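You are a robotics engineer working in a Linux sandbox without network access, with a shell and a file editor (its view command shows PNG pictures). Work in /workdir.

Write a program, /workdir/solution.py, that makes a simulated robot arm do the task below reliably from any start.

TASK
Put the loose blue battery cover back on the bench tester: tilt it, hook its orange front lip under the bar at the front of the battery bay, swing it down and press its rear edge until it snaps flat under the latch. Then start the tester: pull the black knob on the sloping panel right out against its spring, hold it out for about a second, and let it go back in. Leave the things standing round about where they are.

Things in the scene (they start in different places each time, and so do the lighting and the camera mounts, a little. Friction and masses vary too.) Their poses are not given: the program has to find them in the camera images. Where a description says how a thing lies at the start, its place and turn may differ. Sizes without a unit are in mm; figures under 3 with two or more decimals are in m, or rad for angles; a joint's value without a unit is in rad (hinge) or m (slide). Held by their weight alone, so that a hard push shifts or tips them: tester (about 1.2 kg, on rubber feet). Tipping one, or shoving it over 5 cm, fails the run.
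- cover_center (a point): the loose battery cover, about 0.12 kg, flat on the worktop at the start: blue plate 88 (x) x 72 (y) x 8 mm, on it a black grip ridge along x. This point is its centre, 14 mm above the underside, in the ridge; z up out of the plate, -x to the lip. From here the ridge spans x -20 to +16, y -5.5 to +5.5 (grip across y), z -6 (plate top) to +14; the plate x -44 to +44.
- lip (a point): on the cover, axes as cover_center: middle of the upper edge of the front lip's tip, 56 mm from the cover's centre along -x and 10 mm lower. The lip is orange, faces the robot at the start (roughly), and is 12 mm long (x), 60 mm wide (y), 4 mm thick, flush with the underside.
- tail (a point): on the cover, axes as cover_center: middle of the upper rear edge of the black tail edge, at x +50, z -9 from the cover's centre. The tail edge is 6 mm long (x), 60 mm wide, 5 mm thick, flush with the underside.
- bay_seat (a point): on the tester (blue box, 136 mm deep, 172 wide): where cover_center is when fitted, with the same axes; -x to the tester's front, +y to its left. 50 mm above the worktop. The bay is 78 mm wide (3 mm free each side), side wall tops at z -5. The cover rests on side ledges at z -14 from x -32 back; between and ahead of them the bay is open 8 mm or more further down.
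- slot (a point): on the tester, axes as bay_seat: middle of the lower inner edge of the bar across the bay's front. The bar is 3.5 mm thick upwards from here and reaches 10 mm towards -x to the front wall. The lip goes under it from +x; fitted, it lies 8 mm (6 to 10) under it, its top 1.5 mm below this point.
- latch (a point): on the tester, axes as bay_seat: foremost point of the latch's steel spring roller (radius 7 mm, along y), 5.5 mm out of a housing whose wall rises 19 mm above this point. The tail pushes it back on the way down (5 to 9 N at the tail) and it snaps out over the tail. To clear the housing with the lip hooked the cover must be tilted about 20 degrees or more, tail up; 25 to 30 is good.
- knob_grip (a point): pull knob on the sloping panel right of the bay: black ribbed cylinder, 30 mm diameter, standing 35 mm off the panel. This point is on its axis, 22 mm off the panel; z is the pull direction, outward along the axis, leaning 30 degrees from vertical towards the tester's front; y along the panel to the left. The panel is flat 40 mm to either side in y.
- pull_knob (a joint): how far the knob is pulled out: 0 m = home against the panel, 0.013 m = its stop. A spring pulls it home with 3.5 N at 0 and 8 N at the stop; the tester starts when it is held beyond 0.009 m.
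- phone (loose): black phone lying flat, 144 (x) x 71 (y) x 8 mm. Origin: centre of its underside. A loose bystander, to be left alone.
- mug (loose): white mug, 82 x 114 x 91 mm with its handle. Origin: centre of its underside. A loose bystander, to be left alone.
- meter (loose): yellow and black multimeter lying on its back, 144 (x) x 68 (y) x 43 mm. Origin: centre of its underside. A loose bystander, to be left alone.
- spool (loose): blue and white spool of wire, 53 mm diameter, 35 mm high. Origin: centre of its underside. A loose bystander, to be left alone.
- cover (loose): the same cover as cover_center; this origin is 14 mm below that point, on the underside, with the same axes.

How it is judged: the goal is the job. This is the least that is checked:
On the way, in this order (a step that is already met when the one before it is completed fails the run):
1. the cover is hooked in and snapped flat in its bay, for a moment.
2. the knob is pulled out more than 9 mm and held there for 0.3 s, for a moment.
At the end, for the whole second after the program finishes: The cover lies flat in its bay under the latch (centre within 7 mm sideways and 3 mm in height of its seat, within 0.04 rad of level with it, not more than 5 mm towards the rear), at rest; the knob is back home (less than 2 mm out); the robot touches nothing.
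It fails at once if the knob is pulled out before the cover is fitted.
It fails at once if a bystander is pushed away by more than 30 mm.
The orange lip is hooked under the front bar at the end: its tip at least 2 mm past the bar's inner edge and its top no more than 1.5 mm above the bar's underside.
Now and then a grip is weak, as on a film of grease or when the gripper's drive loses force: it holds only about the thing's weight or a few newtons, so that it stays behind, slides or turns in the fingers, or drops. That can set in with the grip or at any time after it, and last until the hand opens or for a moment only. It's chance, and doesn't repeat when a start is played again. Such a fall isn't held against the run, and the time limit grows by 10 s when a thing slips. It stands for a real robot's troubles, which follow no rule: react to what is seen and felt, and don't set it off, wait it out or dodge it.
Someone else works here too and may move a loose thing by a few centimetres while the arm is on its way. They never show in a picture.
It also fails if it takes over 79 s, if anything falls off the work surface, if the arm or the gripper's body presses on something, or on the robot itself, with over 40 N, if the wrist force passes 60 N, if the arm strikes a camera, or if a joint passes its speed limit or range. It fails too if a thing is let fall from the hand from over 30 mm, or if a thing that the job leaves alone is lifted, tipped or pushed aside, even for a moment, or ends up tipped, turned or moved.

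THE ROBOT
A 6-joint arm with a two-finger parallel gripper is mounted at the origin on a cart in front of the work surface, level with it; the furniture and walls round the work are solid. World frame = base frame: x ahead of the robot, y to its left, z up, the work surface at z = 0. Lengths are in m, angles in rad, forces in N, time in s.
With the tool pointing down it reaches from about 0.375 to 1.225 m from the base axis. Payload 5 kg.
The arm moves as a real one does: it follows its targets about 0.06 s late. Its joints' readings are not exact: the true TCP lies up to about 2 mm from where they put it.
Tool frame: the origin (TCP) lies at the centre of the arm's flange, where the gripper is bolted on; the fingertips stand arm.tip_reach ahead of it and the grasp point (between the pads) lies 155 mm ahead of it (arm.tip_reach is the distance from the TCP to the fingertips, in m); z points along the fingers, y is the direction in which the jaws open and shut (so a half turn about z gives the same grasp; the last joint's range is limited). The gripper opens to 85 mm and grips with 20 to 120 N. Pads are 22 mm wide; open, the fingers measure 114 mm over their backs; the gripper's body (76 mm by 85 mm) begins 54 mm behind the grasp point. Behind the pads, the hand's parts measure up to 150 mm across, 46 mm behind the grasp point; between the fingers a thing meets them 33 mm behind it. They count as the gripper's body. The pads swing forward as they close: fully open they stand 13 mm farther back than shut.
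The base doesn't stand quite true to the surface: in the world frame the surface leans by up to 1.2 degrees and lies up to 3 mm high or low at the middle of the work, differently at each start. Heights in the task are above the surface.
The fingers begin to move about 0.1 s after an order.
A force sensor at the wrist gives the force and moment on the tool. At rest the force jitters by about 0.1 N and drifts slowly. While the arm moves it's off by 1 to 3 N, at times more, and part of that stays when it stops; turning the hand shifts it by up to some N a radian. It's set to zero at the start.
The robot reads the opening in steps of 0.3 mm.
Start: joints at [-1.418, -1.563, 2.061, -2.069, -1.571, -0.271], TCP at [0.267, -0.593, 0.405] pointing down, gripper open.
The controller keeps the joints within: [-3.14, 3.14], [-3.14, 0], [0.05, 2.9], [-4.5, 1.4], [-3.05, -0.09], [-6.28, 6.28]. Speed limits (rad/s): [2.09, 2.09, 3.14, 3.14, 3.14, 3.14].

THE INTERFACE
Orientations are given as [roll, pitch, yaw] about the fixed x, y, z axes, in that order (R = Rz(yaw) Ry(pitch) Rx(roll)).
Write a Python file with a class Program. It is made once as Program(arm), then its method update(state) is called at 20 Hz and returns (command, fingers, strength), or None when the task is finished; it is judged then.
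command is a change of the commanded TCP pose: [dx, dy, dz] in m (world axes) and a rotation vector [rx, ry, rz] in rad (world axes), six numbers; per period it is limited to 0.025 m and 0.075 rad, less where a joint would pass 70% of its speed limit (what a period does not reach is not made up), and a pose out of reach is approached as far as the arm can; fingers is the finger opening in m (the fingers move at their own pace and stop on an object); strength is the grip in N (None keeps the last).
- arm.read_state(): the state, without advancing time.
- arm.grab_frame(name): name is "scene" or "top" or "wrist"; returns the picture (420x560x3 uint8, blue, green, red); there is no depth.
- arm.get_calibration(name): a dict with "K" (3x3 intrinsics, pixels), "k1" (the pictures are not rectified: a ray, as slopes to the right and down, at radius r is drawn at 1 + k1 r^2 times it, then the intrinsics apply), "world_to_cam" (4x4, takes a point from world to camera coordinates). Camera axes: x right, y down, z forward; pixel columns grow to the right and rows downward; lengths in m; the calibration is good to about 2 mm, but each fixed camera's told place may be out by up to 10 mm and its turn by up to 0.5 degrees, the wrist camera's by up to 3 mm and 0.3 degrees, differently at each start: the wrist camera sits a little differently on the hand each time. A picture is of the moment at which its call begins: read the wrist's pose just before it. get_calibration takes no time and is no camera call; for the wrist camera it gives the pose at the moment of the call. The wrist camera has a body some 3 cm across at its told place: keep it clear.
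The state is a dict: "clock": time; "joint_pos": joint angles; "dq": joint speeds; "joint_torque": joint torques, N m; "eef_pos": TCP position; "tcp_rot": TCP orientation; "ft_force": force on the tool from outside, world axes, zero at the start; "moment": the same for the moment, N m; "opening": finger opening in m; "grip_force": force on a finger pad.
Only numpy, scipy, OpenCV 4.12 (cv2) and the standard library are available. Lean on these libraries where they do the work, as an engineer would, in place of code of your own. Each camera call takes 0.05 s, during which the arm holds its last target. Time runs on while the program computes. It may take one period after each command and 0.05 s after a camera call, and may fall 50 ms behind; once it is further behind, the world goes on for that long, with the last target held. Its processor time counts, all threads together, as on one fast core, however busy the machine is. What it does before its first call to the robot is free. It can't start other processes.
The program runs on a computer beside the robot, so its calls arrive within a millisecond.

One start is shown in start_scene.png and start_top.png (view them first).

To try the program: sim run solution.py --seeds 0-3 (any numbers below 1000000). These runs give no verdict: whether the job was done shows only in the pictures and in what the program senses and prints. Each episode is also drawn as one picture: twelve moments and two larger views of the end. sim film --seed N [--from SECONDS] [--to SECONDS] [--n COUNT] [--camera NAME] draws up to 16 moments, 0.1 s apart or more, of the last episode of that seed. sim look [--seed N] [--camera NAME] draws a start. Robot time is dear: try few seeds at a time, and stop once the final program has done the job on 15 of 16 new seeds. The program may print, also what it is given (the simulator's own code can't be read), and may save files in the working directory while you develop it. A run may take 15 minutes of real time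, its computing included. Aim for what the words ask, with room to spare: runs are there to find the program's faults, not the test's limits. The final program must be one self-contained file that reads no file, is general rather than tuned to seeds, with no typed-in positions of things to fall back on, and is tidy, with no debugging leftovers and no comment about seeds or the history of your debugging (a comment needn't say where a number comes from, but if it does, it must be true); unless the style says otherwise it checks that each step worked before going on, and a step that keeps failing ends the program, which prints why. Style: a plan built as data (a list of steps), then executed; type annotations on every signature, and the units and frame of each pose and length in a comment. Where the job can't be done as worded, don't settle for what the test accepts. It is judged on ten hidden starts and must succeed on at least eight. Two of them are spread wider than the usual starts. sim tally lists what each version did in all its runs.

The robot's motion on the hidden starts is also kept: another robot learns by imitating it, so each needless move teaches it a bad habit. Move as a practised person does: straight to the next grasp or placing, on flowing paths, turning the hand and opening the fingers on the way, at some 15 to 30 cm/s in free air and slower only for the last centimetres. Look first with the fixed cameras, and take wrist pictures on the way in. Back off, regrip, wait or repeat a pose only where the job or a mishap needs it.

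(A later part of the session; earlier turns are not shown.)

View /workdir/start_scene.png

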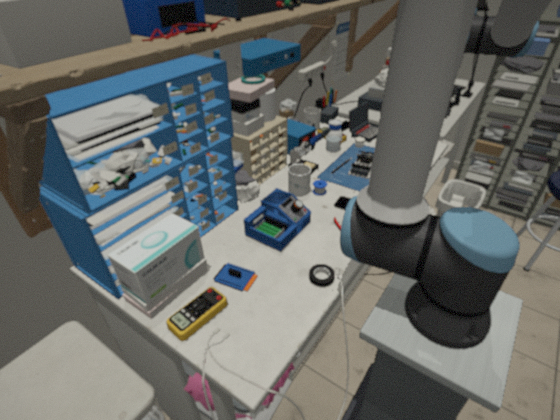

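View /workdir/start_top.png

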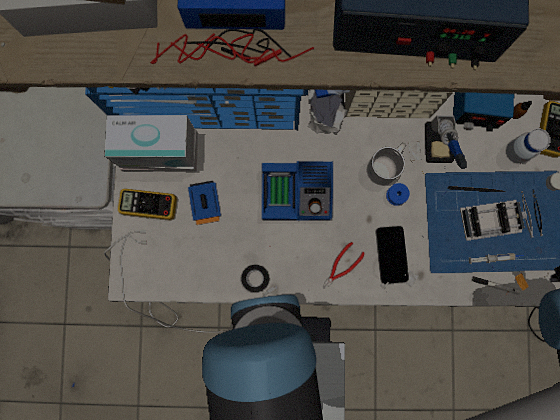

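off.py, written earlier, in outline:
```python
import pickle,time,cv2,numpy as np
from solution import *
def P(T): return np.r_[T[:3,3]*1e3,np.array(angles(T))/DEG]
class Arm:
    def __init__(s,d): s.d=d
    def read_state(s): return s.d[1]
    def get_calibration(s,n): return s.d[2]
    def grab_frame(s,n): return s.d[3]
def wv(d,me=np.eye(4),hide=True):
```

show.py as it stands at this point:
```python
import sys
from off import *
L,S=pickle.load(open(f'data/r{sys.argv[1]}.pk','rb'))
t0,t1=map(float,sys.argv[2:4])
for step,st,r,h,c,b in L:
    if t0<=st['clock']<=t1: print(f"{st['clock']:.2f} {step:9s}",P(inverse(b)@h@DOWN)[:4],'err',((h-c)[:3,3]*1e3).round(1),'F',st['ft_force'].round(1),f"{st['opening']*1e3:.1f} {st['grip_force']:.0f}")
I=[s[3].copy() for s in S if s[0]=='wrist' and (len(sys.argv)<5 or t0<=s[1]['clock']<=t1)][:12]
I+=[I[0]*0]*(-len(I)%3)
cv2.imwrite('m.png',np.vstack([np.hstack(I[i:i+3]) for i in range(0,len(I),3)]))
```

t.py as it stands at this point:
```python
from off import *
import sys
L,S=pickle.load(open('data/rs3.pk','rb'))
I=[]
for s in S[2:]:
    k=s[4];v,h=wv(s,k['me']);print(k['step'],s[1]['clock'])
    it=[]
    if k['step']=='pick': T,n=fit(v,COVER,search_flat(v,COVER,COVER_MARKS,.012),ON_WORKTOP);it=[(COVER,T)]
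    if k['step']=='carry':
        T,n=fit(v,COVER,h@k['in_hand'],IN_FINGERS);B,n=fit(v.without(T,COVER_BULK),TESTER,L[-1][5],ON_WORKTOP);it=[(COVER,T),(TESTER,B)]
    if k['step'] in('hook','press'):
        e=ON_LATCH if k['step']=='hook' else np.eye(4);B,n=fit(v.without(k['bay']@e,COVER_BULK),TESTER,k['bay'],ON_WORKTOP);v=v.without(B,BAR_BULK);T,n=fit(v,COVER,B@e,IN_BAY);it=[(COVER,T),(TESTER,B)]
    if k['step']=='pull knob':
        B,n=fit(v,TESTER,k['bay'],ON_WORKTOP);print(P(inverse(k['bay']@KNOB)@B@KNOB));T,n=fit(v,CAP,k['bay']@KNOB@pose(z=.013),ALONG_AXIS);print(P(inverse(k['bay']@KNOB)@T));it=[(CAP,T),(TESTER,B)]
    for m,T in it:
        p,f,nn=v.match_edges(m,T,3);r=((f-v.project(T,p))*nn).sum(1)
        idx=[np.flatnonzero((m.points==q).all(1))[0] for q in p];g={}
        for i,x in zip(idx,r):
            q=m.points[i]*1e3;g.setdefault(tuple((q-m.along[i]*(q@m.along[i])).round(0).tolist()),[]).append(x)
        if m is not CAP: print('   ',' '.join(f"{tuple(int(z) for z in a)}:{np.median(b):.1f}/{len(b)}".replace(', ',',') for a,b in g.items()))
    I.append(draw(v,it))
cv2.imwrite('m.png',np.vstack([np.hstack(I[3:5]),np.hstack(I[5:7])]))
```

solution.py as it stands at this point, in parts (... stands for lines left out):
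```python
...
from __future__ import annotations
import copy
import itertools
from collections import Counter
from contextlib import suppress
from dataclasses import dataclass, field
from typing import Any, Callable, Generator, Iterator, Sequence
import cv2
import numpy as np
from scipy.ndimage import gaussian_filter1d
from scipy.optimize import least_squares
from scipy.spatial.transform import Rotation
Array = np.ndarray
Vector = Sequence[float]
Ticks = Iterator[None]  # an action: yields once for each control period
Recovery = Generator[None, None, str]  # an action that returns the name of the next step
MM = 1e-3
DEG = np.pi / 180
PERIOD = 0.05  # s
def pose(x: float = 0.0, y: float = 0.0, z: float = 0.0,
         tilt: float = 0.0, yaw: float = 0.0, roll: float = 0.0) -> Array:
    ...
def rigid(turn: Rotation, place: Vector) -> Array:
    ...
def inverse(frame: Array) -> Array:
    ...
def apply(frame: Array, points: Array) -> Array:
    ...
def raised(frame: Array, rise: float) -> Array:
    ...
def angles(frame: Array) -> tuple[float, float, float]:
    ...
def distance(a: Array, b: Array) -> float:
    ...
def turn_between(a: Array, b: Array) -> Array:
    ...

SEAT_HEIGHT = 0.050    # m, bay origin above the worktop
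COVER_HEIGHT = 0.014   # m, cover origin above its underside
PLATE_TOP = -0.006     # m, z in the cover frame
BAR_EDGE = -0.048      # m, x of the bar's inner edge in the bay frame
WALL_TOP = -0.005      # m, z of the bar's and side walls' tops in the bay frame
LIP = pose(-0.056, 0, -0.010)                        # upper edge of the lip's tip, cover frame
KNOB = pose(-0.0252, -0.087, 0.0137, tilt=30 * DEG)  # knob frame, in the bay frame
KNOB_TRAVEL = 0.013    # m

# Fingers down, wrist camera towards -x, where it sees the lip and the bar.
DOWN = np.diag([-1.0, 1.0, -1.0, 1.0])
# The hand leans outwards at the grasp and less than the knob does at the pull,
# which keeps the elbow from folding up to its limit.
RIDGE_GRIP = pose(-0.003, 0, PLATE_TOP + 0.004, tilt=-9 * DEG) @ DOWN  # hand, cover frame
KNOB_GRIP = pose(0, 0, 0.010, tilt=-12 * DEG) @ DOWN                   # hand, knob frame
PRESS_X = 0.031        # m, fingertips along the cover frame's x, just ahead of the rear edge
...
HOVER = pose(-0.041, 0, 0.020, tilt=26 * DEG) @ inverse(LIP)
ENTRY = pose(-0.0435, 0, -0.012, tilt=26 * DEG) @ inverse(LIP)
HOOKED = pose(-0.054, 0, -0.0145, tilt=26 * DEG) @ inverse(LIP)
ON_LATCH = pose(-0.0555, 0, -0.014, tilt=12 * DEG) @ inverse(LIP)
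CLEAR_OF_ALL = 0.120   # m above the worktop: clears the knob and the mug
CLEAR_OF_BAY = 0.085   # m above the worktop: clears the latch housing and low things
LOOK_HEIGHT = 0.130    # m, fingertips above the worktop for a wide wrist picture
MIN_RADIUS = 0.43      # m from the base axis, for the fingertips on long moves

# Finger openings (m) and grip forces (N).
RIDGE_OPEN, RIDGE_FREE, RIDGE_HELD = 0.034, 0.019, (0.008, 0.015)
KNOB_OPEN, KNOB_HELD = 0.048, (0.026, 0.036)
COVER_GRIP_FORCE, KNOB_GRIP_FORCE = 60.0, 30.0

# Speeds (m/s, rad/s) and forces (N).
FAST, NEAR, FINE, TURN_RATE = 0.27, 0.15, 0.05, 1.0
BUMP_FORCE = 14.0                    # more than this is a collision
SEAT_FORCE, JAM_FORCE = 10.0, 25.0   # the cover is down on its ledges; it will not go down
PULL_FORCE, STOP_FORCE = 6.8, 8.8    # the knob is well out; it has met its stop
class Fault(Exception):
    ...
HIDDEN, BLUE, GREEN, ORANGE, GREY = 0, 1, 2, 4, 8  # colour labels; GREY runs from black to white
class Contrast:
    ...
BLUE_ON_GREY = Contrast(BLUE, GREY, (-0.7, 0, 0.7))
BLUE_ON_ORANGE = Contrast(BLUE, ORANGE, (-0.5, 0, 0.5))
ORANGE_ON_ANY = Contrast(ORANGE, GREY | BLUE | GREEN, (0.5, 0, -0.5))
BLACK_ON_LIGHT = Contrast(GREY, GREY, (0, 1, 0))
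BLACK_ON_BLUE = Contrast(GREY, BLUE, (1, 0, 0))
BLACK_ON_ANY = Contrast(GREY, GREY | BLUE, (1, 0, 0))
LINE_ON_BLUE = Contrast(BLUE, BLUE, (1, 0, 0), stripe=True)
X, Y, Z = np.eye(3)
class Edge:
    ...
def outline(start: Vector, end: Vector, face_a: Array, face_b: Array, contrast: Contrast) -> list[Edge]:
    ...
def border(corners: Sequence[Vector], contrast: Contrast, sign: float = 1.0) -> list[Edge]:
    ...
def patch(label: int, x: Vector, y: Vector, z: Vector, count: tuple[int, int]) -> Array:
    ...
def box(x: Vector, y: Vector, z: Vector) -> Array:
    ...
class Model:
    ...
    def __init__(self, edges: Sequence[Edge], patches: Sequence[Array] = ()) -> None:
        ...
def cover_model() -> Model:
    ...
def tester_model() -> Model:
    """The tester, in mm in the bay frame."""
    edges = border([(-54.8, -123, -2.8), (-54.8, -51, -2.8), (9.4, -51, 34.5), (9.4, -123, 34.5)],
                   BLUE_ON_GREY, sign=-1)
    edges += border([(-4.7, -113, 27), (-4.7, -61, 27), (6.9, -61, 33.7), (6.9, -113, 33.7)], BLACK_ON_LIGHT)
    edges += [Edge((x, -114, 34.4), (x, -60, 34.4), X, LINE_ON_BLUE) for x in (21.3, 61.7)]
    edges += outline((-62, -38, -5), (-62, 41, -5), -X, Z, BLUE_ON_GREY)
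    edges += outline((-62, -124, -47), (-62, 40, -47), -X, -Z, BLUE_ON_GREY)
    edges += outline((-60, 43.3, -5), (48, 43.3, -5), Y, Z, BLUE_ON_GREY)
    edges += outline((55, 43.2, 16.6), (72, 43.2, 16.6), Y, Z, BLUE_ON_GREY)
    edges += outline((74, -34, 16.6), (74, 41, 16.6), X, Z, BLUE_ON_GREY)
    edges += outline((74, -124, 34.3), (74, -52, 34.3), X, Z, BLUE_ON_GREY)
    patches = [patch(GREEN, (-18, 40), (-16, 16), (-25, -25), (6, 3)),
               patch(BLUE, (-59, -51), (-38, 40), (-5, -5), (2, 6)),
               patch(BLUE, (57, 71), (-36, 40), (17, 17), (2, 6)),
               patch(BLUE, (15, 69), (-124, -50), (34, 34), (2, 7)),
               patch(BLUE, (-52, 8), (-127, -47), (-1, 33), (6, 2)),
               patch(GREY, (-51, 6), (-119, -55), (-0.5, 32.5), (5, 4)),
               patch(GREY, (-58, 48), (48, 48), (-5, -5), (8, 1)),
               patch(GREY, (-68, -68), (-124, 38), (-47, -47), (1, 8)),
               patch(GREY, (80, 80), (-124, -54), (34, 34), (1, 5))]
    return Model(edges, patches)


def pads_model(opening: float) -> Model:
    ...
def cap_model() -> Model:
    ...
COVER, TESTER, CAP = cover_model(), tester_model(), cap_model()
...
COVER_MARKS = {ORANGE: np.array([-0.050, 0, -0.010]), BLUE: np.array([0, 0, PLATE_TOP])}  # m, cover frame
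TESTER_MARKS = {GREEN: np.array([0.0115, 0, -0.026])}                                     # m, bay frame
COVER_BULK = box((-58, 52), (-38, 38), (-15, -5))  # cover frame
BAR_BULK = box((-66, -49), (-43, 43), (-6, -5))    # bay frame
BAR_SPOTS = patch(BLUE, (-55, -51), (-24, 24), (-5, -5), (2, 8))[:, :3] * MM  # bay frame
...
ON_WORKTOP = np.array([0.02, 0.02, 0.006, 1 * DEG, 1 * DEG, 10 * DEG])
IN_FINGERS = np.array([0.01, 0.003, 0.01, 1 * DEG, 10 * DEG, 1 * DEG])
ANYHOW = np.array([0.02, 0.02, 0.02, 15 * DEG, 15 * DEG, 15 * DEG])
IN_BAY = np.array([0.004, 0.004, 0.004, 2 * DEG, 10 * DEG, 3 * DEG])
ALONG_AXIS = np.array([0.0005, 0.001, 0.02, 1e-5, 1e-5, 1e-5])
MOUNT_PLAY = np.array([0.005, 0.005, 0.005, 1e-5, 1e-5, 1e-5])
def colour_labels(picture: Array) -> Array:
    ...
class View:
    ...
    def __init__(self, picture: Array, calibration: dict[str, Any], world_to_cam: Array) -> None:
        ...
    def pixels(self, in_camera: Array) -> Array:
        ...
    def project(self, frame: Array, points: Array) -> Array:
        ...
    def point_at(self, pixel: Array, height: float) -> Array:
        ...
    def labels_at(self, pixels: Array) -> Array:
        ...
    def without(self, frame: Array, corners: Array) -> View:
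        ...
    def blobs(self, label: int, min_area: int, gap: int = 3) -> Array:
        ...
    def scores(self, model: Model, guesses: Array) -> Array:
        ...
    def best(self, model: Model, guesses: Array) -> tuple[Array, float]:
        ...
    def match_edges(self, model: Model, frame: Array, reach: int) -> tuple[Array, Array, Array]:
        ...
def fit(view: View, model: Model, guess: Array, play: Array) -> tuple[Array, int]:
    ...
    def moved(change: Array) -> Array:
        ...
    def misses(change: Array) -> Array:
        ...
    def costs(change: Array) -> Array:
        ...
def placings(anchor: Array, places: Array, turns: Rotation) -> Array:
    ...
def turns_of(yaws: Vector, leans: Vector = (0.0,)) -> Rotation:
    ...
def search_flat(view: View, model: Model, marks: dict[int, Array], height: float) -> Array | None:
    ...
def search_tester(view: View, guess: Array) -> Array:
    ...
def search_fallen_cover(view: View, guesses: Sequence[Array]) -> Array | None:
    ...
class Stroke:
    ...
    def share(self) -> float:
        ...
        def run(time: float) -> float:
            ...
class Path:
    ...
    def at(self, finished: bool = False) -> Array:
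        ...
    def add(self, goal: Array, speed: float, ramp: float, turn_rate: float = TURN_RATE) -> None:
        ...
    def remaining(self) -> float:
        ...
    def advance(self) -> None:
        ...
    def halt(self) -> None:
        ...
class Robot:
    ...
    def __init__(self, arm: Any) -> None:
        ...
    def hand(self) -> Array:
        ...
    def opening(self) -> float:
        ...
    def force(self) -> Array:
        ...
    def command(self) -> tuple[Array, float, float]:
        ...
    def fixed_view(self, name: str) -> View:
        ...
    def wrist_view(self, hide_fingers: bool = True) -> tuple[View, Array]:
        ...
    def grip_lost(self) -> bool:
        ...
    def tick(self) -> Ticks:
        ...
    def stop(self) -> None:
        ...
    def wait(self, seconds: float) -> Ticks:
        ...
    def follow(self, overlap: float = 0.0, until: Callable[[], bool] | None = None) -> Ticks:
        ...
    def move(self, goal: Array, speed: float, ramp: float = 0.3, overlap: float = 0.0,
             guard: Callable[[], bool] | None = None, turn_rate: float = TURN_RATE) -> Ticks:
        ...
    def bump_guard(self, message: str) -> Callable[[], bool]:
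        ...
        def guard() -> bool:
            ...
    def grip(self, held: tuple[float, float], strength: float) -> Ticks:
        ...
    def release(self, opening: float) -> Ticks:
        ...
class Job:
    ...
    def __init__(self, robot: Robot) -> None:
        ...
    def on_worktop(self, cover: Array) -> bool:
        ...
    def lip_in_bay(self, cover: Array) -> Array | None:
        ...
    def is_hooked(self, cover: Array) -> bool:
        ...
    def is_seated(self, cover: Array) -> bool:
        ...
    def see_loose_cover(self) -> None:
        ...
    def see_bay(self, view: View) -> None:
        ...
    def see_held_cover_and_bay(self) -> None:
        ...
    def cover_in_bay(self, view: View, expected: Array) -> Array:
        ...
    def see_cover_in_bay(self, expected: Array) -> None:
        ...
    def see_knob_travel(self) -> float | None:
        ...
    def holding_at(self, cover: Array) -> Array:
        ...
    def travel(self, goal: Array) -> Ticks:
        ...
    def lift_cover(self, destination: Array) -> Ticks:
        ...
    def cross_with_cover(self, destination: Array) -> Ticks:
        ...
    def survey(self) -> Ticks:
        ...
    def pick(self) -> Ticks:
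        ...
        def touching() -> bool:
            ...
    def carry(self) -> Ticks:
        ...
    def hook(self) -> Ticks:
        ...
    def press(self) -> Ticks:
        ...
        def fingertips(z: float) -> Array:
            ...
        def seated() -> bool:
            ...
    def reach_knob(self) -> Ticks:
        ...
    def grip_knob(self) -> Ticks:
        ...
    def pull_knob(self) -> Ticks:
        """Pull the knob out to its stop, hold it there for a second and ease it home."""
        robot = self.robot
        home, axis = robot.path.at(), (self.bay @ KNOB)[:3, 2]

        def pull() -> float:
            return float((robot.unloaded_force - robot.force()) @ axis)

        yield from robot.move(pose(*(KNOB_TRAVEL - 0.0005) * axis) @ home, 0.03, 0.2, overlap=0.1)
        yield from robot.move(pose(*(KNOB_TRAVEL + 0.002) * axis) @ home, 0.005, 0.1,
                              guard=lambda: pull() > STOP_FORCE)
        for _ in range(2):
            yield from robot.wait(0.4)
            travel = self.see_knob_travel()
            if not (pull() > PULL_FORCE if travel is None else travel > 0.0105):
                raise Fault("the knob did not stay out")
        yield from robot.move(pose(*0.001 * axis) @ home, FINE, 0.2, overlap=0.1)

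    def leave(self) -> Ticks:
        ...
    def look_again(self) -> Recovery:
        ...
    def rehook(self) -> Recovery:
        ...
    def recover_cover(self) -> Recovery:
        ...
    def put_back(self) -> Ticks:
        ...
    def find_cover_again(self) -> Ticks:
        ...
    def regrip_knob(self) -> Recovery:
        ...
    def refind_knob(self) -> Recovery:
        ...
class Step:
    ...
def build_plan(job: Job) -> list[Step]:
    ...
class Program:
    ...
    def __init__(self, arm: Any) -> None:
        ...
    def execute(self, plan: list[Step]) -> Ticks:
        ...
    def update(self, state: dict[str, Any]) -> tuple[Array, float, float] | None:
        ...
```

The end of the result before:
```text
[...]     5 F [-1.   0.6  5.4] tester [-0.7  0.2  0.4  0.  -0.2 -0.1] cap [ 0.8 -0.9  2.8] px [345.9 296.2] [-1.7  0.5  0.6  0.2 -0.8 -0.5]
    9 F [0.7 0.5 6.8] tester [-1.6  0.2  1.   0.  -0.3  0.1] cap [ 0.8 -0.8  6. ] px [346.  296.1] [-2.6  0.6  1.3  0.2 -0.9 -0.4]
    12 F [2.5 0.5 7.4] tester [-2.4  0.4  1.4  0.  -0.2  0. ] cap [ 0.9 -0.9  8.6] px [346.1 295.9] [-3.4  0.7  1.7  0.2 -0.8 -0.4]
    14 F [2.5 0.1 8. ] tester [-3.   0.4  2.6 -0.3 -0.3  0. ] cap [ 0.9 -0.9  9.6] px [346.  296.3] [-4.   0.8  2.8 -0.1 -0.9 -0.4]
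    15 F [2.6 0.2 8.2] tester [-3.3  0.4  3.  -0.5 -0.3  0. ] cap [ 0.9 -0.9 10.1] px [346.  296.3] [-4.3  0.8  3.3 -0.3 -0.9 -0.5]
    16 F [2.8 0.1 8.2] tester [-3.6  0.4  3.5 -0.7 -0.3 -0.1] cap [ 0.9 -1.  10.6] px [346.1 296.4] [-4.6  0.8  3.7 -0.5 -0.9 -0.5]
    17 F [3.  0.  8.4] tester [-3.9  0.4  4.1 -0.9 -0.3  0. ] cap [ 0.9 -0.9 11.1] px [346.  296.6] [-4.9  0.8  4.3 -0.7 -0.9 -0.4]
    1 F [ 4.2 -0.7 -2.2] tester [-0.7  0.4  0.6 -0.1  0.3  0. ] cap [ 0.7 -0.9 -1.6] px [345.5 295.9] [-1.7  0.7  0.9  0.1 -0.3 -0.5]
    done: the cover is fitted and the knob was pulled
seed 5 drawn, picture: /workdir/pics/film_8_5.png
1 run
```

```bash
cd /workdir; python3 - <<'E'
s=open('pull.txt').read()
s=s.replace("pose(*d*MM*axis)@home","G@pose(z=d*MM,tilt=d/16*2.5*DEG)@inverse(G)@home").replace(";B0=None",";B0=None;G=s.bay@KNOB@pose(z=.024)")
s+="KNOB_GRIP_FORCE=45.\n"
open('pull.txt','w').write(s)
E
cat solution.py harness.txt pull.txt > dev.py; sim run dev.py --seeds 5 | tail -13
```

```text
    11.35 cover_in_b [-1.6 -0.7 -0.2  0.2 -0.  -0.3] [-57.5  -0.7 -10.4] [485.7 -38.8  49.1   0.3  -6.7  -0.3] [237, 104] 0.048
    0.6 F [0.  2.  4.1] tester [ 0. -0.  0. -0. -0.  0.] cap [ 0.7 -0.8 -1.3] px [345.5 296.1] [-0.9  0.3  0.3  0.2 -0.6 -0.4]
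    5 F [0.9 1.4 5.5] tester [-0.2  0.2 -0.1 -0.  -0.1  0. ] cap [ 0.7 -0.9  3.2] px [345.7 296.5] [-1.2  0.5  0.2  0.2 -0.7 -0.4]
    9 F [2.3 0.8 7. ] tester [-0.5  0.4  0.2  0.  -0.2 -0. ] cap [ 0.8 -1.   7. ] px [345.9 296.9] [-1.4  0.7  0.5  0.3 -0.8 -0.5]
    12 F [3.5 0.5 7.7] tester [-0.7  0.4  0.3  0.1 -0.3  0.4] cap [ 0.8 -0.6 10. ] px [346.  297.2] [-1.7  0.8  0.6  0.3 -0.8 -0. ]
    14 F [3.6 0.2 8.6] tester [-0.8  0.5  0.4  0.1 -0.3  0.4] cap [ 0.8 -0.6 11.9] px [346.1 297.4] [-1.7  0.9  0.6  0.3 -0.9 -0.1]
    15 F [ 4.2 -0.2  9.5] tester [-1.   0.6  0.9  0.1 -0.2  0.2] cap [ 0.8 -0.6 12.3] px [346.3 297.4] [-1.9  0.9  1.2  0.3 -0.8 -0.2]
    16 F [ 4.6 -0.1  9.8] tester [-1.2  0.5  1.9 -0.2 -0.1  0.1] cap [ 0.8 -0.6 12.4] px [346.5 297.8] [-2.1  0.9  2.1  0.1 -0.6 -0.3]
    17 F [ 5.1 -0.2 10.3] tester [-1.4  0.5  2.8 -0.4  0.1  0. ] cap [ 0.8 -0.6 12.6] px [346.7 298. ] [-2.4  0.9  3.1 -0.2 -0.5 -0.4]
    1 F [ 4.1 -0.3 -1.4] tester [-0.6  0.4  0.5  0.1  0.3  0.1] cap [ 0.8 -0.8 -1.5] px [345.6 295.9] [-1.5  0.7  0.7  0.3 -0.3 -0.3]
    done: the cover is fitted and the knob was pulled
seed 5 drawn, picture: /workdir/pics/film_9_5.png
1 run
```

```bash
cd /workdir; cat > ref.py <<'E'
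from off import *
m=TESTER
key=[tuple((q-a*(q@a)).round(0).astype(int).tolist()) for q,a in zip(m.points*1e3,m.along)]
keys=sorted(set(key));kid=np.array([keys.index(k) for k in key])
sets=[]
D=pickle.load(open('data/p0.pk','rb'));v,h=wv(D[2],hide=False);T,n=fit(v,pads_model(.0854),h,MOUNT_PLAY);me=inverse(h)@T
b0=pose(.5355,.082,.0515,yaw=-14*DEG);V=[]
for d in D[5:]:
    v,h=wv(d,me);T,n=fit(v,m,b0,ON_WORKTOP);V.append((v,T))
sets.append(V)
for f in ('s3','b85c'):
    L,S=pickle.load(open(f'data/r{f}.pk','rb'));V=[]
    for s in S[4:8]:
        k=s[4];v,h=wv(s,k['me']);B=L[-1][5]
        v=v.without(h@k['in_hand'] if k['step']=='carry' else B@(ON_LATCH if k['step']=='hook' else np.eye(4)),COVER_BULK)
        T,n=fit(v,m,B,ON_WORKTOP);V.append((v,T))
    sets.append(V)
obs=[]
for V in sets:
    print(np.array([P(T) for v,T in V]))
    o=[]
    for v,T in V:
        p,f,nn=v.match_edges(m,T,3);o.append((v,np.array([np.flatnonzero((m.points==q).all(1))[0] for q in p]),f,nn))
    obs.append((V[0][1],o))
nk=len(keys);nv=sum(len(o) for _,o in obs)
def d6(x): return rigid(Rotation.from_rotvec(x[3:]*1e-3*5),x[:3]*1e-3)
def res(x):
    off=x[:3*nk].reshape(-1,3);r=[off.ravel()/.5];i=3*nk
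    for T,o in obs:
        B=T@d6(x[i:i+6]);M=d6(x[i+6:i+12]);r.append(x[i+6:i+12]/1.);i+=12
        for v,idx,f,nn in o:
            J=d6(x[i:i+6]);r.append(x[i:i+6]/.1);i+=6
            e=((v.pixels(apply(J@M@v.world_to_cam@B,m.points[idx]+off[kid[idx]]*1e-3))-f)*nn).sum(1);r.append(np.arctan(e/.7)*.7)
    return np.concatenate(r)
s=least_squares(res,np.zeros(3*nk+36+6*nv),max_nfev=20)
for j,k in enumerate(keys): print(k,(m.points[kid==j].mean(0)*1e3),s.x[3*j:3*j+3])
i=3*nk
for T,o in obs: print(P(T@d6(s.x[i:i+6])),P(d6(s.x[i+6:i+12])));i+=12+6*len(o)
E
python3 ref.py
```

```text
[[535.6   81.63  52.95  -0.25 -13.93  -0.37]
 [535.97  81.67  53.25  -0.38 -14.01  -0.71]
 [535.6   81.77  52.96  -0.8  -14.1   -0.31]
 [534.82  82.47  53.87  -1.13 -14.17  -0.27]
 [535.02  82.04  52.41  -0.89 -14.09  -0.82]
 [534.53  82.81  51.95  -0.87 -13.9    0.22]
 [535.33  81.9   52.72  -0.5  -14.11  -0.85]
 [536.05  82.85  52.29  -0.28 -13.84   0.12]
 [535.92  81.99  53.86   0.33 -14.22  -0.69]
 [535.73  82.53  53.95   0.3  -14.18  -0.58]]
[[524.12  45.62  50.35  -0.18 -12.61   0.02]
 [523.85  45.03  49.85  -0.44 -12.79  -0.07]
 [523.34  45.74  51.44   0.65 -12.22   0.01]
 [523.2   45.65  51.92   0.56 -12.19  -0.17]]
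[[486.55 -39.99  47.04  -0.63  -7.44  -0.65]
 [486.19 -39.4   47.83  -0.64  -7.41  -0.22]
 [485.65 -38.66  49.23   0.42  -6.74  -0.07]
 [485.7  -38.84  49.06   0.29  -6.71  -0.3 ]]
(-62, 0, -47) [-62. -42. -47.] [ 0.33 -0.03  0.41]
(-62, 0, -5) [-62.    1.5  -5. ] [ 0.13 -0.01  0.01]
(-55, 0, -3) [-54.8 -87.   -2.8] [-0.17  0.01  0.14]
(-13, -123, 22) [ -22.7  -123.     15.85] [-0.26 -0.04  0.38]
(-13, -113, 22) [   1.1  -113.     30.35] [-0.11  0.07  0.19]
(-13, -61, 22) [  1.1  -61.    30.35] [-0.07  0.04  0.14]
(-13, -51, 22) [-22.7  -51.    15.85] [ 0.02  0.31 -0.07]
(-5, 0, 27) [ -4.7 -87.   27. ] [-0.05  0.    0.15]
(0, 43, -5) [-6.  43.3 -5. ] [-0.03 -0.17  0.45]
(0, 43, 17) [63.5 43.2 16.6] [-0.01 -0.21 -0.42]
(7, 0, 34) [  6.9 -87.   33.7] [0.4  0.   0.39]
(9, 0, 34) [  9.4 -87.   34.5] [ 0.4  -0.   -0.13]
(21, 0, 34) [ 21.3 -87.   34.4] [ 0.22  0.01 -0.34]
(62, 0, 34) [ 61.7 -87.   34.4] [-0.09 -0.   -0.28]
(74, 0, 17) [74.   3.5 16.6] [-0.58 -0.   -0.41]
(74, 0, 34) [ 74.  -88.   34.3] [-0.15  0.01 -0.61]
[535.54  82.39  52.22  -0.08 -14.     0.16] [ 0.68  0.42 -1.41  0.29 -0.09 -0.05]
[525.54  45.86  50.93   0.18 -11.71   0.42] [-0.11 -1.67 -1.43  0.18  0.38  0.09]
[486.68 -38.42  47.94  -0.18  -6.62   0.6 ] [ 0.17 -0.56 -1.43  0.27 -0.07 -0.02]
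```

```bash
cd /workdir; python3 - <<'E'
s=open('solution.py').read()
def R(a,b):
    global s
    assert s.count(a)==1,a
    s=s.replace(a,b)
R("[(-54.8, -123, -2.8), (-54.8, -51, -2.8), (9.4, -51, 34.5), (9.4, -123, 34.5)]","[(-55, -123.2, -2.6), (-55, -50.8, -2.6), (9.7, -50.8, 34.6), (9.7, -123.2, 34.6)]")
R("[(-4.7, -113, 27), (-4.7, -61, 27), (6.9, -61, 33.7), (6.9, -113, 33.7)], BLACK_ON_LIGHT)","[(-4.8, -113, 27.2), (-4.8, -61, 27.2), (7.3, -61, 34.1), (7.3, -113, 34.1)],\n                    BLACK_ON_LIGHT)")
R("(x, -114, 34.4), (x, -60, 34.4), X, LINE_ON_BLUE) for x in (21.3, 61.7)","(x, -114, 34.1), (x, -60, 34.1), X, LINE_ON_BLUE) for x in (21.5, 61.5)")
R("(-62, -124, -47), (-62, 40, -47)","(-61.7, -124, -46.5), (-61.7, 40, -46.5)")
R("(-60, 43.3, -5), (48, 43.3, -5)","(-60, 43.2, -4.8), (48, 43.2, -4.8)")
R("(55, 43.2, 16.6), (72, 43.2, 16.6)","(55, 43, 16.2), (72, 43, 16.2)")
R("(74, -34, 16.6), (74, 41, 16.6)","(73.5, -34, 16.2), (73.5, 41, 16.2)")
R("(74, -124, 34.3), (74, -52, 34.3)","(73.8, -124, 33.7), (73.8, -52, 33.7)")
R("pose(-0.0252, -0.087, 0.0137,","pose(-0.0243, -0.0873, 0.0134,")
R("60.0, 30.0","60.0, 45.0")
R("6.8, 8.8 ","6.8, 10.5")
a=s.index("        home, axis = robot.path.at()");b=s.index("        for _ in range(2):\n            yield from robot.wait(0.4)")
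s=s[:a]+'''        home, grip = robot.path.at(), self.bay @ KNOB @ pose(z=0.024)

        def drawn(share: float) -> Array:
            return grip @ pose(z=share * PULL_STROKE, tilt=share * PULL_TWIST) @ inverse(grip) @ home

        def pull() -> float:
            return float((robot.unloaded_force - robot.force()) @ grip[:3, 2])

        yield from robot.move(drawn(1.0), 0.03, guard=lambda: pull() > STOP_FORCE)
'''+s[b:]
R("robot.move(pose(*0.001 * axis) @ home, FINE","robot.move(drawn(0.1), FINE")
R("KNOB_TRAVEL = 0.013    # m\n","""KNOB_TRAVEL = 0.013    # m, along the knob frame's z
PULL_STROKE = 0.0147   # m, the hand's travel: the knob's plus the give in the fingers
PULL_TWIST = 2.4 * DEG  # the hand's turn during the pull; it holds the light tester's front down
""")
R("yield from robot.wait(0.4)","yield from robot.wait(0.45)")
open('solution.py','w').write(s)
E
python3 ref.py | head -18; cat solution.py harness.txt > dev.py; sim run dev.py --seeds 11-13; sim run dev.py --seeds 27
```

```text
[[535.56  81.77  52.6   -0.   -13.87  -0.21]
 [535.94  81.65  53.39   0.04 -13.91  -0.29]
 [535.62  81.76  53.33  -0.02 -14.    -0.19]
 [535.2   82.32  53.54  -0.03 -14.09  -0.17]
 [535.14  82.14  53.34  -0.26 -14.    -0.43]
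 [534.9   82.58  53.51  -0.35 -13.95   0.13]
 [535.34  81.91  53.33  -0.01 -14.    -0.44]
 [536.11  82.19  53.54   0.16 -13.96  -0.07]
 [535.81  81.95  53.71   0.08 -14.12  -0.3 ]
 [535.7   82.42  53.79  -0.07 -14.11  -0.17]]
[[523.57  45.98  50.68   0.18 -12.29   0.07]
 [523.09  45.48  50.53   0.04 -12.29   0.32]
 [523.33  45.6   51.28   0.1  -12.14   0.36]
 [523.12  45.57  51.77   0.21 -12.1    0.29]]
[[485.68 -39.49  48.13  -0.09  -6.89  -0.11]
 [485.4  -38.99  48.51  -0.18  -6.86   0.18]
 [485.65 -38.79  49.06  -0.12  -6.67   0.28]
 [485.58 -38.92  48.95   0.04  -6.58   0.16]]
seed 11: ran (17.25 s)
  peaks (forces smoothed over 0.04 s; joint_speed as a share of its limit): {'wrist_N': 17.99, 'joint_speed': 0.44}
  printed:
    mount [-2.3  1.   0.9] id 2546 cover [385. 242.  14.  -0. -36.   0.] bay [504.8 125.7  50.   -0.  -15.    0. ]
    3.45 loose_cove [401.2 245.8   4.4   0.9 -35.6  -1.7] [40, 91] 0.043
    4.20 loose_cove [400.1 243.2   7.4   1.6 -35.8   0.1] [99] 0.030
    6.60 held_cover [-0.6  0.3  1.3 -0.6 -0.1 -0. ] [522.5 123.4  44.4   3.1 -14.   -2.3] [84, 147] 0.059
    7.10 held_cover [-0.5  0.3  0.9 -1.5 -0.  -0.1] [519.8 126.5  47.2   0.8 -13.9  -0.6] [80, 247] 0.050
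    9.00 cover_in_b [-2.8  0.2  6.2 11.3 -0.  -1.2] [-55.7  -0.  -14.6] [519.4 126.6  47.9   0.6 -13.8  -0.4] [174, 55] 0.053
    11.15 cover_in_b [-1.5  0.4  0.2  0.7  0.  -1.3] [-57.4   0.2 -10.4] [518.9 126.7  49.1   0.8 -13.7  -0.6] [235, 94] 0.047
    14.15 knob_trave 0.01337925255040251 [122, 21, 21] 0.044
    14.65 knob_trave 0.013321382092551903 [122, 21, 21] 0.044
    done: the cover is fitted and the knob was pulled
seed 12: ran (18.05 s)
  peaks (forces smoothed over 0.04 s; joint_speed as a share of its limit): {'wrist_N': 17.88, 'joint_speed': 0.44}
  printed:
    mount [ 1.   0.1 -2. ] id ee91 cover [392.3 254.8  14.   -0.  -21.    0. ] bay [462.7 -79.4  50.   -0.  -12.    0. ]
    3.45 loose_cove [392.7 248.4  10.    1.1 -18.7  -1.9] [40, 135] 0.035
    4.15 loose_cove [391.9 248.4  10.9   2.  -18.8  -0.2] [104] 0.027
    7.35 held_cover [-0.2  0.1 -0.3 -1.  -0.1 -0.6] [461.2 -88.5  52.2   0.9 -11.   -1.4] [82, 273] 0.052
    7.95 held_cover [-0.2  0.2 -0.2 -1.5 -0.  -1. ] [461.1 -88.   52.1   0.8 -11.1  -1.3] [80, 247] 0.044
    9.90 cover_in_b [-3.8  0.   6.4 11.7 -0.1 -1.7] [-56.6  -0.2 -14.8] [461.4 -87.7  52.5   0.7 -10.9  -1.2] [160, 52] 0.053
    11.95 cover_in_b [-1.6  0.   0.   0.7 -0.1 -1.4] [-57.4  -0.1 -10.6] [461.3 -88.   52.5   0.9 -10.8  -1.2] [247, 94] 0.050
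    14.95 knob_trave 0.013538181143905259 [119, 21, 21] 0.043
    15.45 knob_trave 0.01351816851370996 [119, 21, 21] 0.046
    done: the cover is fitted and the knob was pulled
seed 13: ran (17.1 s)
  peaks (forces smoothed over 0.04 s; joint_speed as a share of its limit): {'wrist_N': 14.73, 'joint_speed': 0.43}; upsets: ['cover was moved 32 mm at 1.5 s']
  printed:
    mount [-0.1  1.7 -1.2] id cdb5 cover [ 482.1 -233.6   14.    -0.    -6.     0. ] bay [506.1  96.8  50.   -0.   -6.    0. ]
    2.35 loose_cove [ 455.8 -265.7   12.3    0.2   -4.7   -0.8] [40, 159] 0.025
    3.10 loose_cove [ 456.1 -265.6   12.8    0.1   -4.7   -0. ] [123] 0.024
    6.40 held_cover [ 0.5  0.4 -5.  -2.2 -0.  -0.4] [497.2  91.1  51.1  -0.8  -7.2  -0.2] [85, 264] 0.046
    6.95 held_cover [ 0.5  0.4 -4.9 -2.2 -0.  -0.7] [497.2  91.2  51.1  -0.9  -7.3  -0.3] [82, 259] 0.042
    8.90 cover_in_b [-3.5  0.   6.1 11.5 -0.  -1.2] [-56.4  -0.2 -14.9] [497.6  91.3  51.3  -0.9  -7.2  -0.3] [176, 37] 0.042
    11.00 cover_in_b [-1.5 -0.1 -0.2  0.8 -0.  -0.4] [-57.3  -0.1 -11. ] [497.4  91.2  51.3  -0.8  -7.1  -0.3] [255, 93] 0.039
    14.00 knob_trave 0.013127877112495245 [114, 21, 21] 0.043
    14.50 knob_trave 0.013205178818010671 [114, 21, 21] 0.047
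    done: the cover is fitted and the knob was pulled
seed 11 drawn, picture: /workdir/pics/film_12_11.png
seed 12 drawn, picture: /workdir/pics/film_12_12.png
seed 13 drawn, picture: /workdir/pics/film_12_13.png
3 run
seed 27: ran (16.7 s)
  peaks (forces smoothed over 0.04 s; joint_speed as a share of its limit): {'wrist_N': 13.77, 'joint_speed': 0.45}; upsets: ['cover was moved 32 mm at 1.3 s']
  printed:
    mount [0.1 2.  0.9] id d470 cover [ 410.3 -223.    14.    -0.     9.     0. ] bay [585.3  81.1  50.   -0.   -6.    0. ]
    2.05 loose_cove [ 375.6 -201.4   11.1    0.8    9.2   -0.9] [40, 143] 0.034
    2.80 loose_cove [ 376.1 -202.3   12.4    1.3    9.2   -0.3] [113] 0.030
    6.05 held_cover [ 0.4  0.4 -0.6 -1.9  0.1 -0.3] [579.2  82.8  54.9   0.6  -5.4   0.1] [77, 232] 0.049
    6.60 held_cover [ 0.3  0.5 -0.5 -1.9  0.1 -0.7] [579.   83.   55.2   0.6  -5.4   0.2] [76, 246] 0.044
    8.55 cover_in_b [-3.8 -0.2  6.9 11.8 -0.  -1.8] [-56.6  -0.4 -14.3] [579.4  83.1  55.3   0.5  -5.3   0.3] [167, 50] 0.048
    10.60 cover_in_b [-1.5 -0.3 -0.2  0.8 -0.2 -0.4] [-57.4  -0.2 -10.9] [579.1  83.   55.4   0.8  -5.2   0.3] [247, 98] 0.050
    13.60 knob_trave 0.013294080394841923 [115, 19, 19] 0.046
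    14.10 knob_trave 0.013229998443771346 [115, 19, 19] 0.046
    done: the cover is fitted and the knob was pulled
seed 27 drawn, picture: /workdir/pics/film_13_27.png
1 run
```

```bash
cd /workdir; python3 show.py cdb5 2.9 5.0 | cut -c1-120; cat > t.py <<'E'
from off import *
L,S=pickle.load(open('data/r2546.pk','rb'));I=[]
for s in S[2:6]:
    k=s[4];v,h=wv(s,k['me'])
    if k['step']=='pick': g=search_flat(v,COVER,COVER_MARKS,k['cover'][2,3]);T,n=fit(v,COVER,g,ON_WORKTOP);m=COVER
    else: v=v.without(h@k['in_hand'],COVER_BULK);g=search_tester(v,k['bay']);T,n=fit(v,TESTER,g,ON_WORKTOP);m=TESTER
    print(P(g),P(T),n);T2,n=fit(v,m,T,ON_WORKTOP);print(P(T2),n);I.append(draw(v,[(m,g)]))
cv2.imwrite('m.png',np.vstack([np.hstack(I[:2]),np.hstack(I[2:])]))
E
python3 t.py
```

View /workdir/m.png

```text
2.90 pick      [  -4.17 -348.92   31.23   -8.9 ] err [ 4.9  5.8 13.8] F [1.9 1.1 0.1] 34.1 0
2.95 pick      [  -6.21 -351.95   24.65   -8.89] err [ 4.9  5.8 13.7] F [2.6 1.  0.1] 34.1 0
3.00 pick      [  -8.23 -354.97   18.08   -8.87] err [ 4.7  5.5 13.1] F [1.8 0.9 0.1] 34.1 0
3.05 pick      [ -10.24 -357.92   11.62   -8.86] err [ 4.   4.8 11.3] F [ 2.1  0.9 -0.5] 34.1 0
3.10 pick      [ -12.11 -360.57    5.69   -8.86] err [3.  3.7 8.5] F [ 1.7  0.7 -0.6] 34.1 0
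3.20 pick      [ -14.16 -363.15   -0.44   -8.87] err [1.2 2.  4.6] F [2.8 1.2 0.9] 34.1 0
3.25 pick      [ -14.58 -364.33   -2.58   -8.84] err [0.8 1.  4.4] F [2.6 0.6 0.3] 34.1 0
3.30 pick      [ -15.07 -365.07   -4.84   -8.83] err [0.2 0.4 4.6] F [ 2.   0.4 -0.2] 34.1 0
3.35 pick      [ -15.23 -365.36   -6.93   -8.83] err [-0.   0.1  5.9] F [2.2 1.  0.1] 34.1 0
3.40 pick      [ -15.2  -365.51   -9.36   -8.83] err [-0.1  0.   7.4] F [2.5 0.8 0.2] 34.1 0
3.45 pick      [ -15.13 -365.57  -12.59   -8.83] err [-0.   0.   8.1] F [2.6 0.9 0.3] 34.1 0
3.50 pick      [ -15.07 -365.6   -16.31   -8.84] err [-0.   0.   8.4] F [2.  1.3 0.1] 34.1 0
3.55 pick      [ -15.05 -365.62  -20.29   -8.85] err [-0.   0.1  8.4] F [2.5 1.  0. ] 34.1 0
3.60 pick      [ -15.03 -365.65  -24.31   -8.86] err [-0.1  0.1  8.1] F [ 2.6  1.2 -0.1] 34.1 0
3.65 pick      [ -15.01 -365.68  -28.29   -8.87] err [-0.1  0.1  7.2] F [ 2.6  0.7 -0.3] 34.1 0
3.70 pick      [ -15.   -365.7   -32.02   -8.88] err [-0.1  0.1  5.6] F [ 2.   0.7 -1. ] 34.1 0
3.75 pick      [ -15.   -365.71  -35.08   -8.89] err [-0.1  0.1  3.7] F [ 2.   1.3 -0.3] 34.1 0
3.80 pick      [ -15.03 -365.7   -37.37   -8.9 ] err [-0.1  0.1  1.8] F [ 2.3  0.7 -0.6] 34.1 0
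3.85 pick      [ -15.04 -365.7   -38.69   -8.91] err [-0.1  0.1  0.5] F [ 2.2  0.9 -0.8] 34.1 0
3.90 pick      [ -15.02 -365.72  -39.21   -8.91] err [-0.1  0.1 -0. ] F [ 2.4  0.7 -0.4] 34.1 0
3.95 pick      [ -14.98 -365.74  -39.29   -8.9 ] err [-0.1  0.1 -0.1] F [ 2.3  0.7 -0.2] 34.1 0
4.00 pick      [ -14.94 -365.77  -39.26   -8.9 ] err [-0.   0.  -0.1] F [ 2.4  0.7 -0.1] 34.1 0
4.05 pick      [ -14.92 -365.78  -39.22   -8.89] err [-0.  0. -0.] F [ 2.4  0.8 -0.2] 28.2 0
4.10 pick      [ -14.91 -365.79  -39.2    -8.89] err [-0. -0. -0.] F [ 2.5  0.8 -0.2] 20.6 0
4.15 pick      [ -14.91 -365.79  -39.19   -8.89] err [-0. -0. -0.] F [ 2.4  0.8 -0.1] 13.3 0
4.20 pick      [ -14.71 -365.96  -38.99   -8.87] err [ 0.2 -0.2  0.2] F [3.3 1.5 5.8] 9.3 62
4.25 carry     [ -14.72 -365.95  -39.01   -8.87] err [ 0.2 -0.2 -0.2] F [2.5 1.  3.2] 9.3 61
4.30 carry     [ -14.74 -365.93  -38.97   -8.87] err [ 0.1 -0.2 -2.3] F [ 2.6  0.5 -0.4] 9.3 61
4.35 carry     [ -14.97 -365.74  -38.61   -8.9 ] err [-0.1  0.1 -7. ] F [ 2.2  0.9 -2.5] 9.3 61
4.40 carry     [ -15.17 -365.59  -36.64   -8.93] err [ -0.2   0.2 -13.5] F [ 2.3  0.7 -3.3] 9.3 61
4.45 carry     [ -15.34 -365.47  -31.97   -8.95] err [ -0.4   0.4 -20.1] F [ 2.1  0.3 -3.5] 9.3 61
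4.50 carry     [ -15.41 -365.42  -24.09   -8.97] err [ -0.5   0.4 -25.4] F [ 2.4  0.7 -3.6] 9.9 48
4.55 carry     [ -15.37 -365.45  -13.26   -8.97] err [ -0.4   0.4 -28.1] F [ 2.2  0.2 -2. ] 10.7 11
4.60 carry     [ -15.23 -365.55   -0.43   -8.95] err [ -0.3   0.3 -28.7] F [ 2.   0.4 -1.7] 9.0 65
4.65 carry     [ -15.07 -365.66   13.14   -8.93] err [ -0.2   0.1 -28.7] F [ 2.6  0.8 -1.7] 9.0 64
4.70 carry     [ -14.96 -365.74   26.81   -8.91] err [ -0.1   0.1 -28.2] F [ 2.2  0.7 -1.4] 9.0 64
4.75 carry     [ -14.91 -365.77   40.37   -8.9 ] err [ -0.    0.  -26.2] F [ 1.9  0.7 -1.6] 9.0 64
4.80 carry     [ -14.84 -365.82   53.5    -8.89] err [  0.   -0.2 -21.6] F [ 2.1  0.9 -0.3] 9.0 64
4.85 carry     [ -14.7  -365.87   65.15   -8.86] err [  0.   -1.3 -15.3] F [2.2 0.9 0.3] 9.0 64
4.90 carry     [ -14.51 -365.68   74.2    -8.82] err [-0.2 -3.6 -8.8] F [2.7 0.  0.5] 9.0 64
4.95 carry     [ -14.38 -364.77   80.1    -8.73] err [-0.6 -7.2 -3.6] F [ 2.4 -0.3  0.6] 9.0 64
5.00 carry     [ -14.24 -362.35   83.05   -8.55] err [ -1.3 -11.5  -1. ] F [ 2.2 -0.6  0.1] 9.0 64
[399.4  243.26  14.    -0.   -36.     0.  ] [401.19 245.82   4.39   0.94 -35.64  -1.65] 91
[401.25 246.25   4.14   1.62 -35.75  -2.3 ] 93
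[398.63 241.     4.39  -0.   -39.     0.  ] [400.07 243.2    7.36   1.57 -35.84   0.14] 99
[400.02 243.25   7.32   1.9  -35.82   0.17] 100
[515.93 125.72  50.    -0.   -11.     0.  ] [522.39 123.53  44.69   3.18 -13.97  -2.25] 146
[522.32 123.49  44.33   3.51 -13.99  -2.53] 149
[520.51 125.41  44.43  -0.   -12.     0.  ] [519.77 126.54  47.23   0.81 -13.85  -0.56] 247
[519.77 126.54  47.23   0.81 -13.85  -0.56] 247
```

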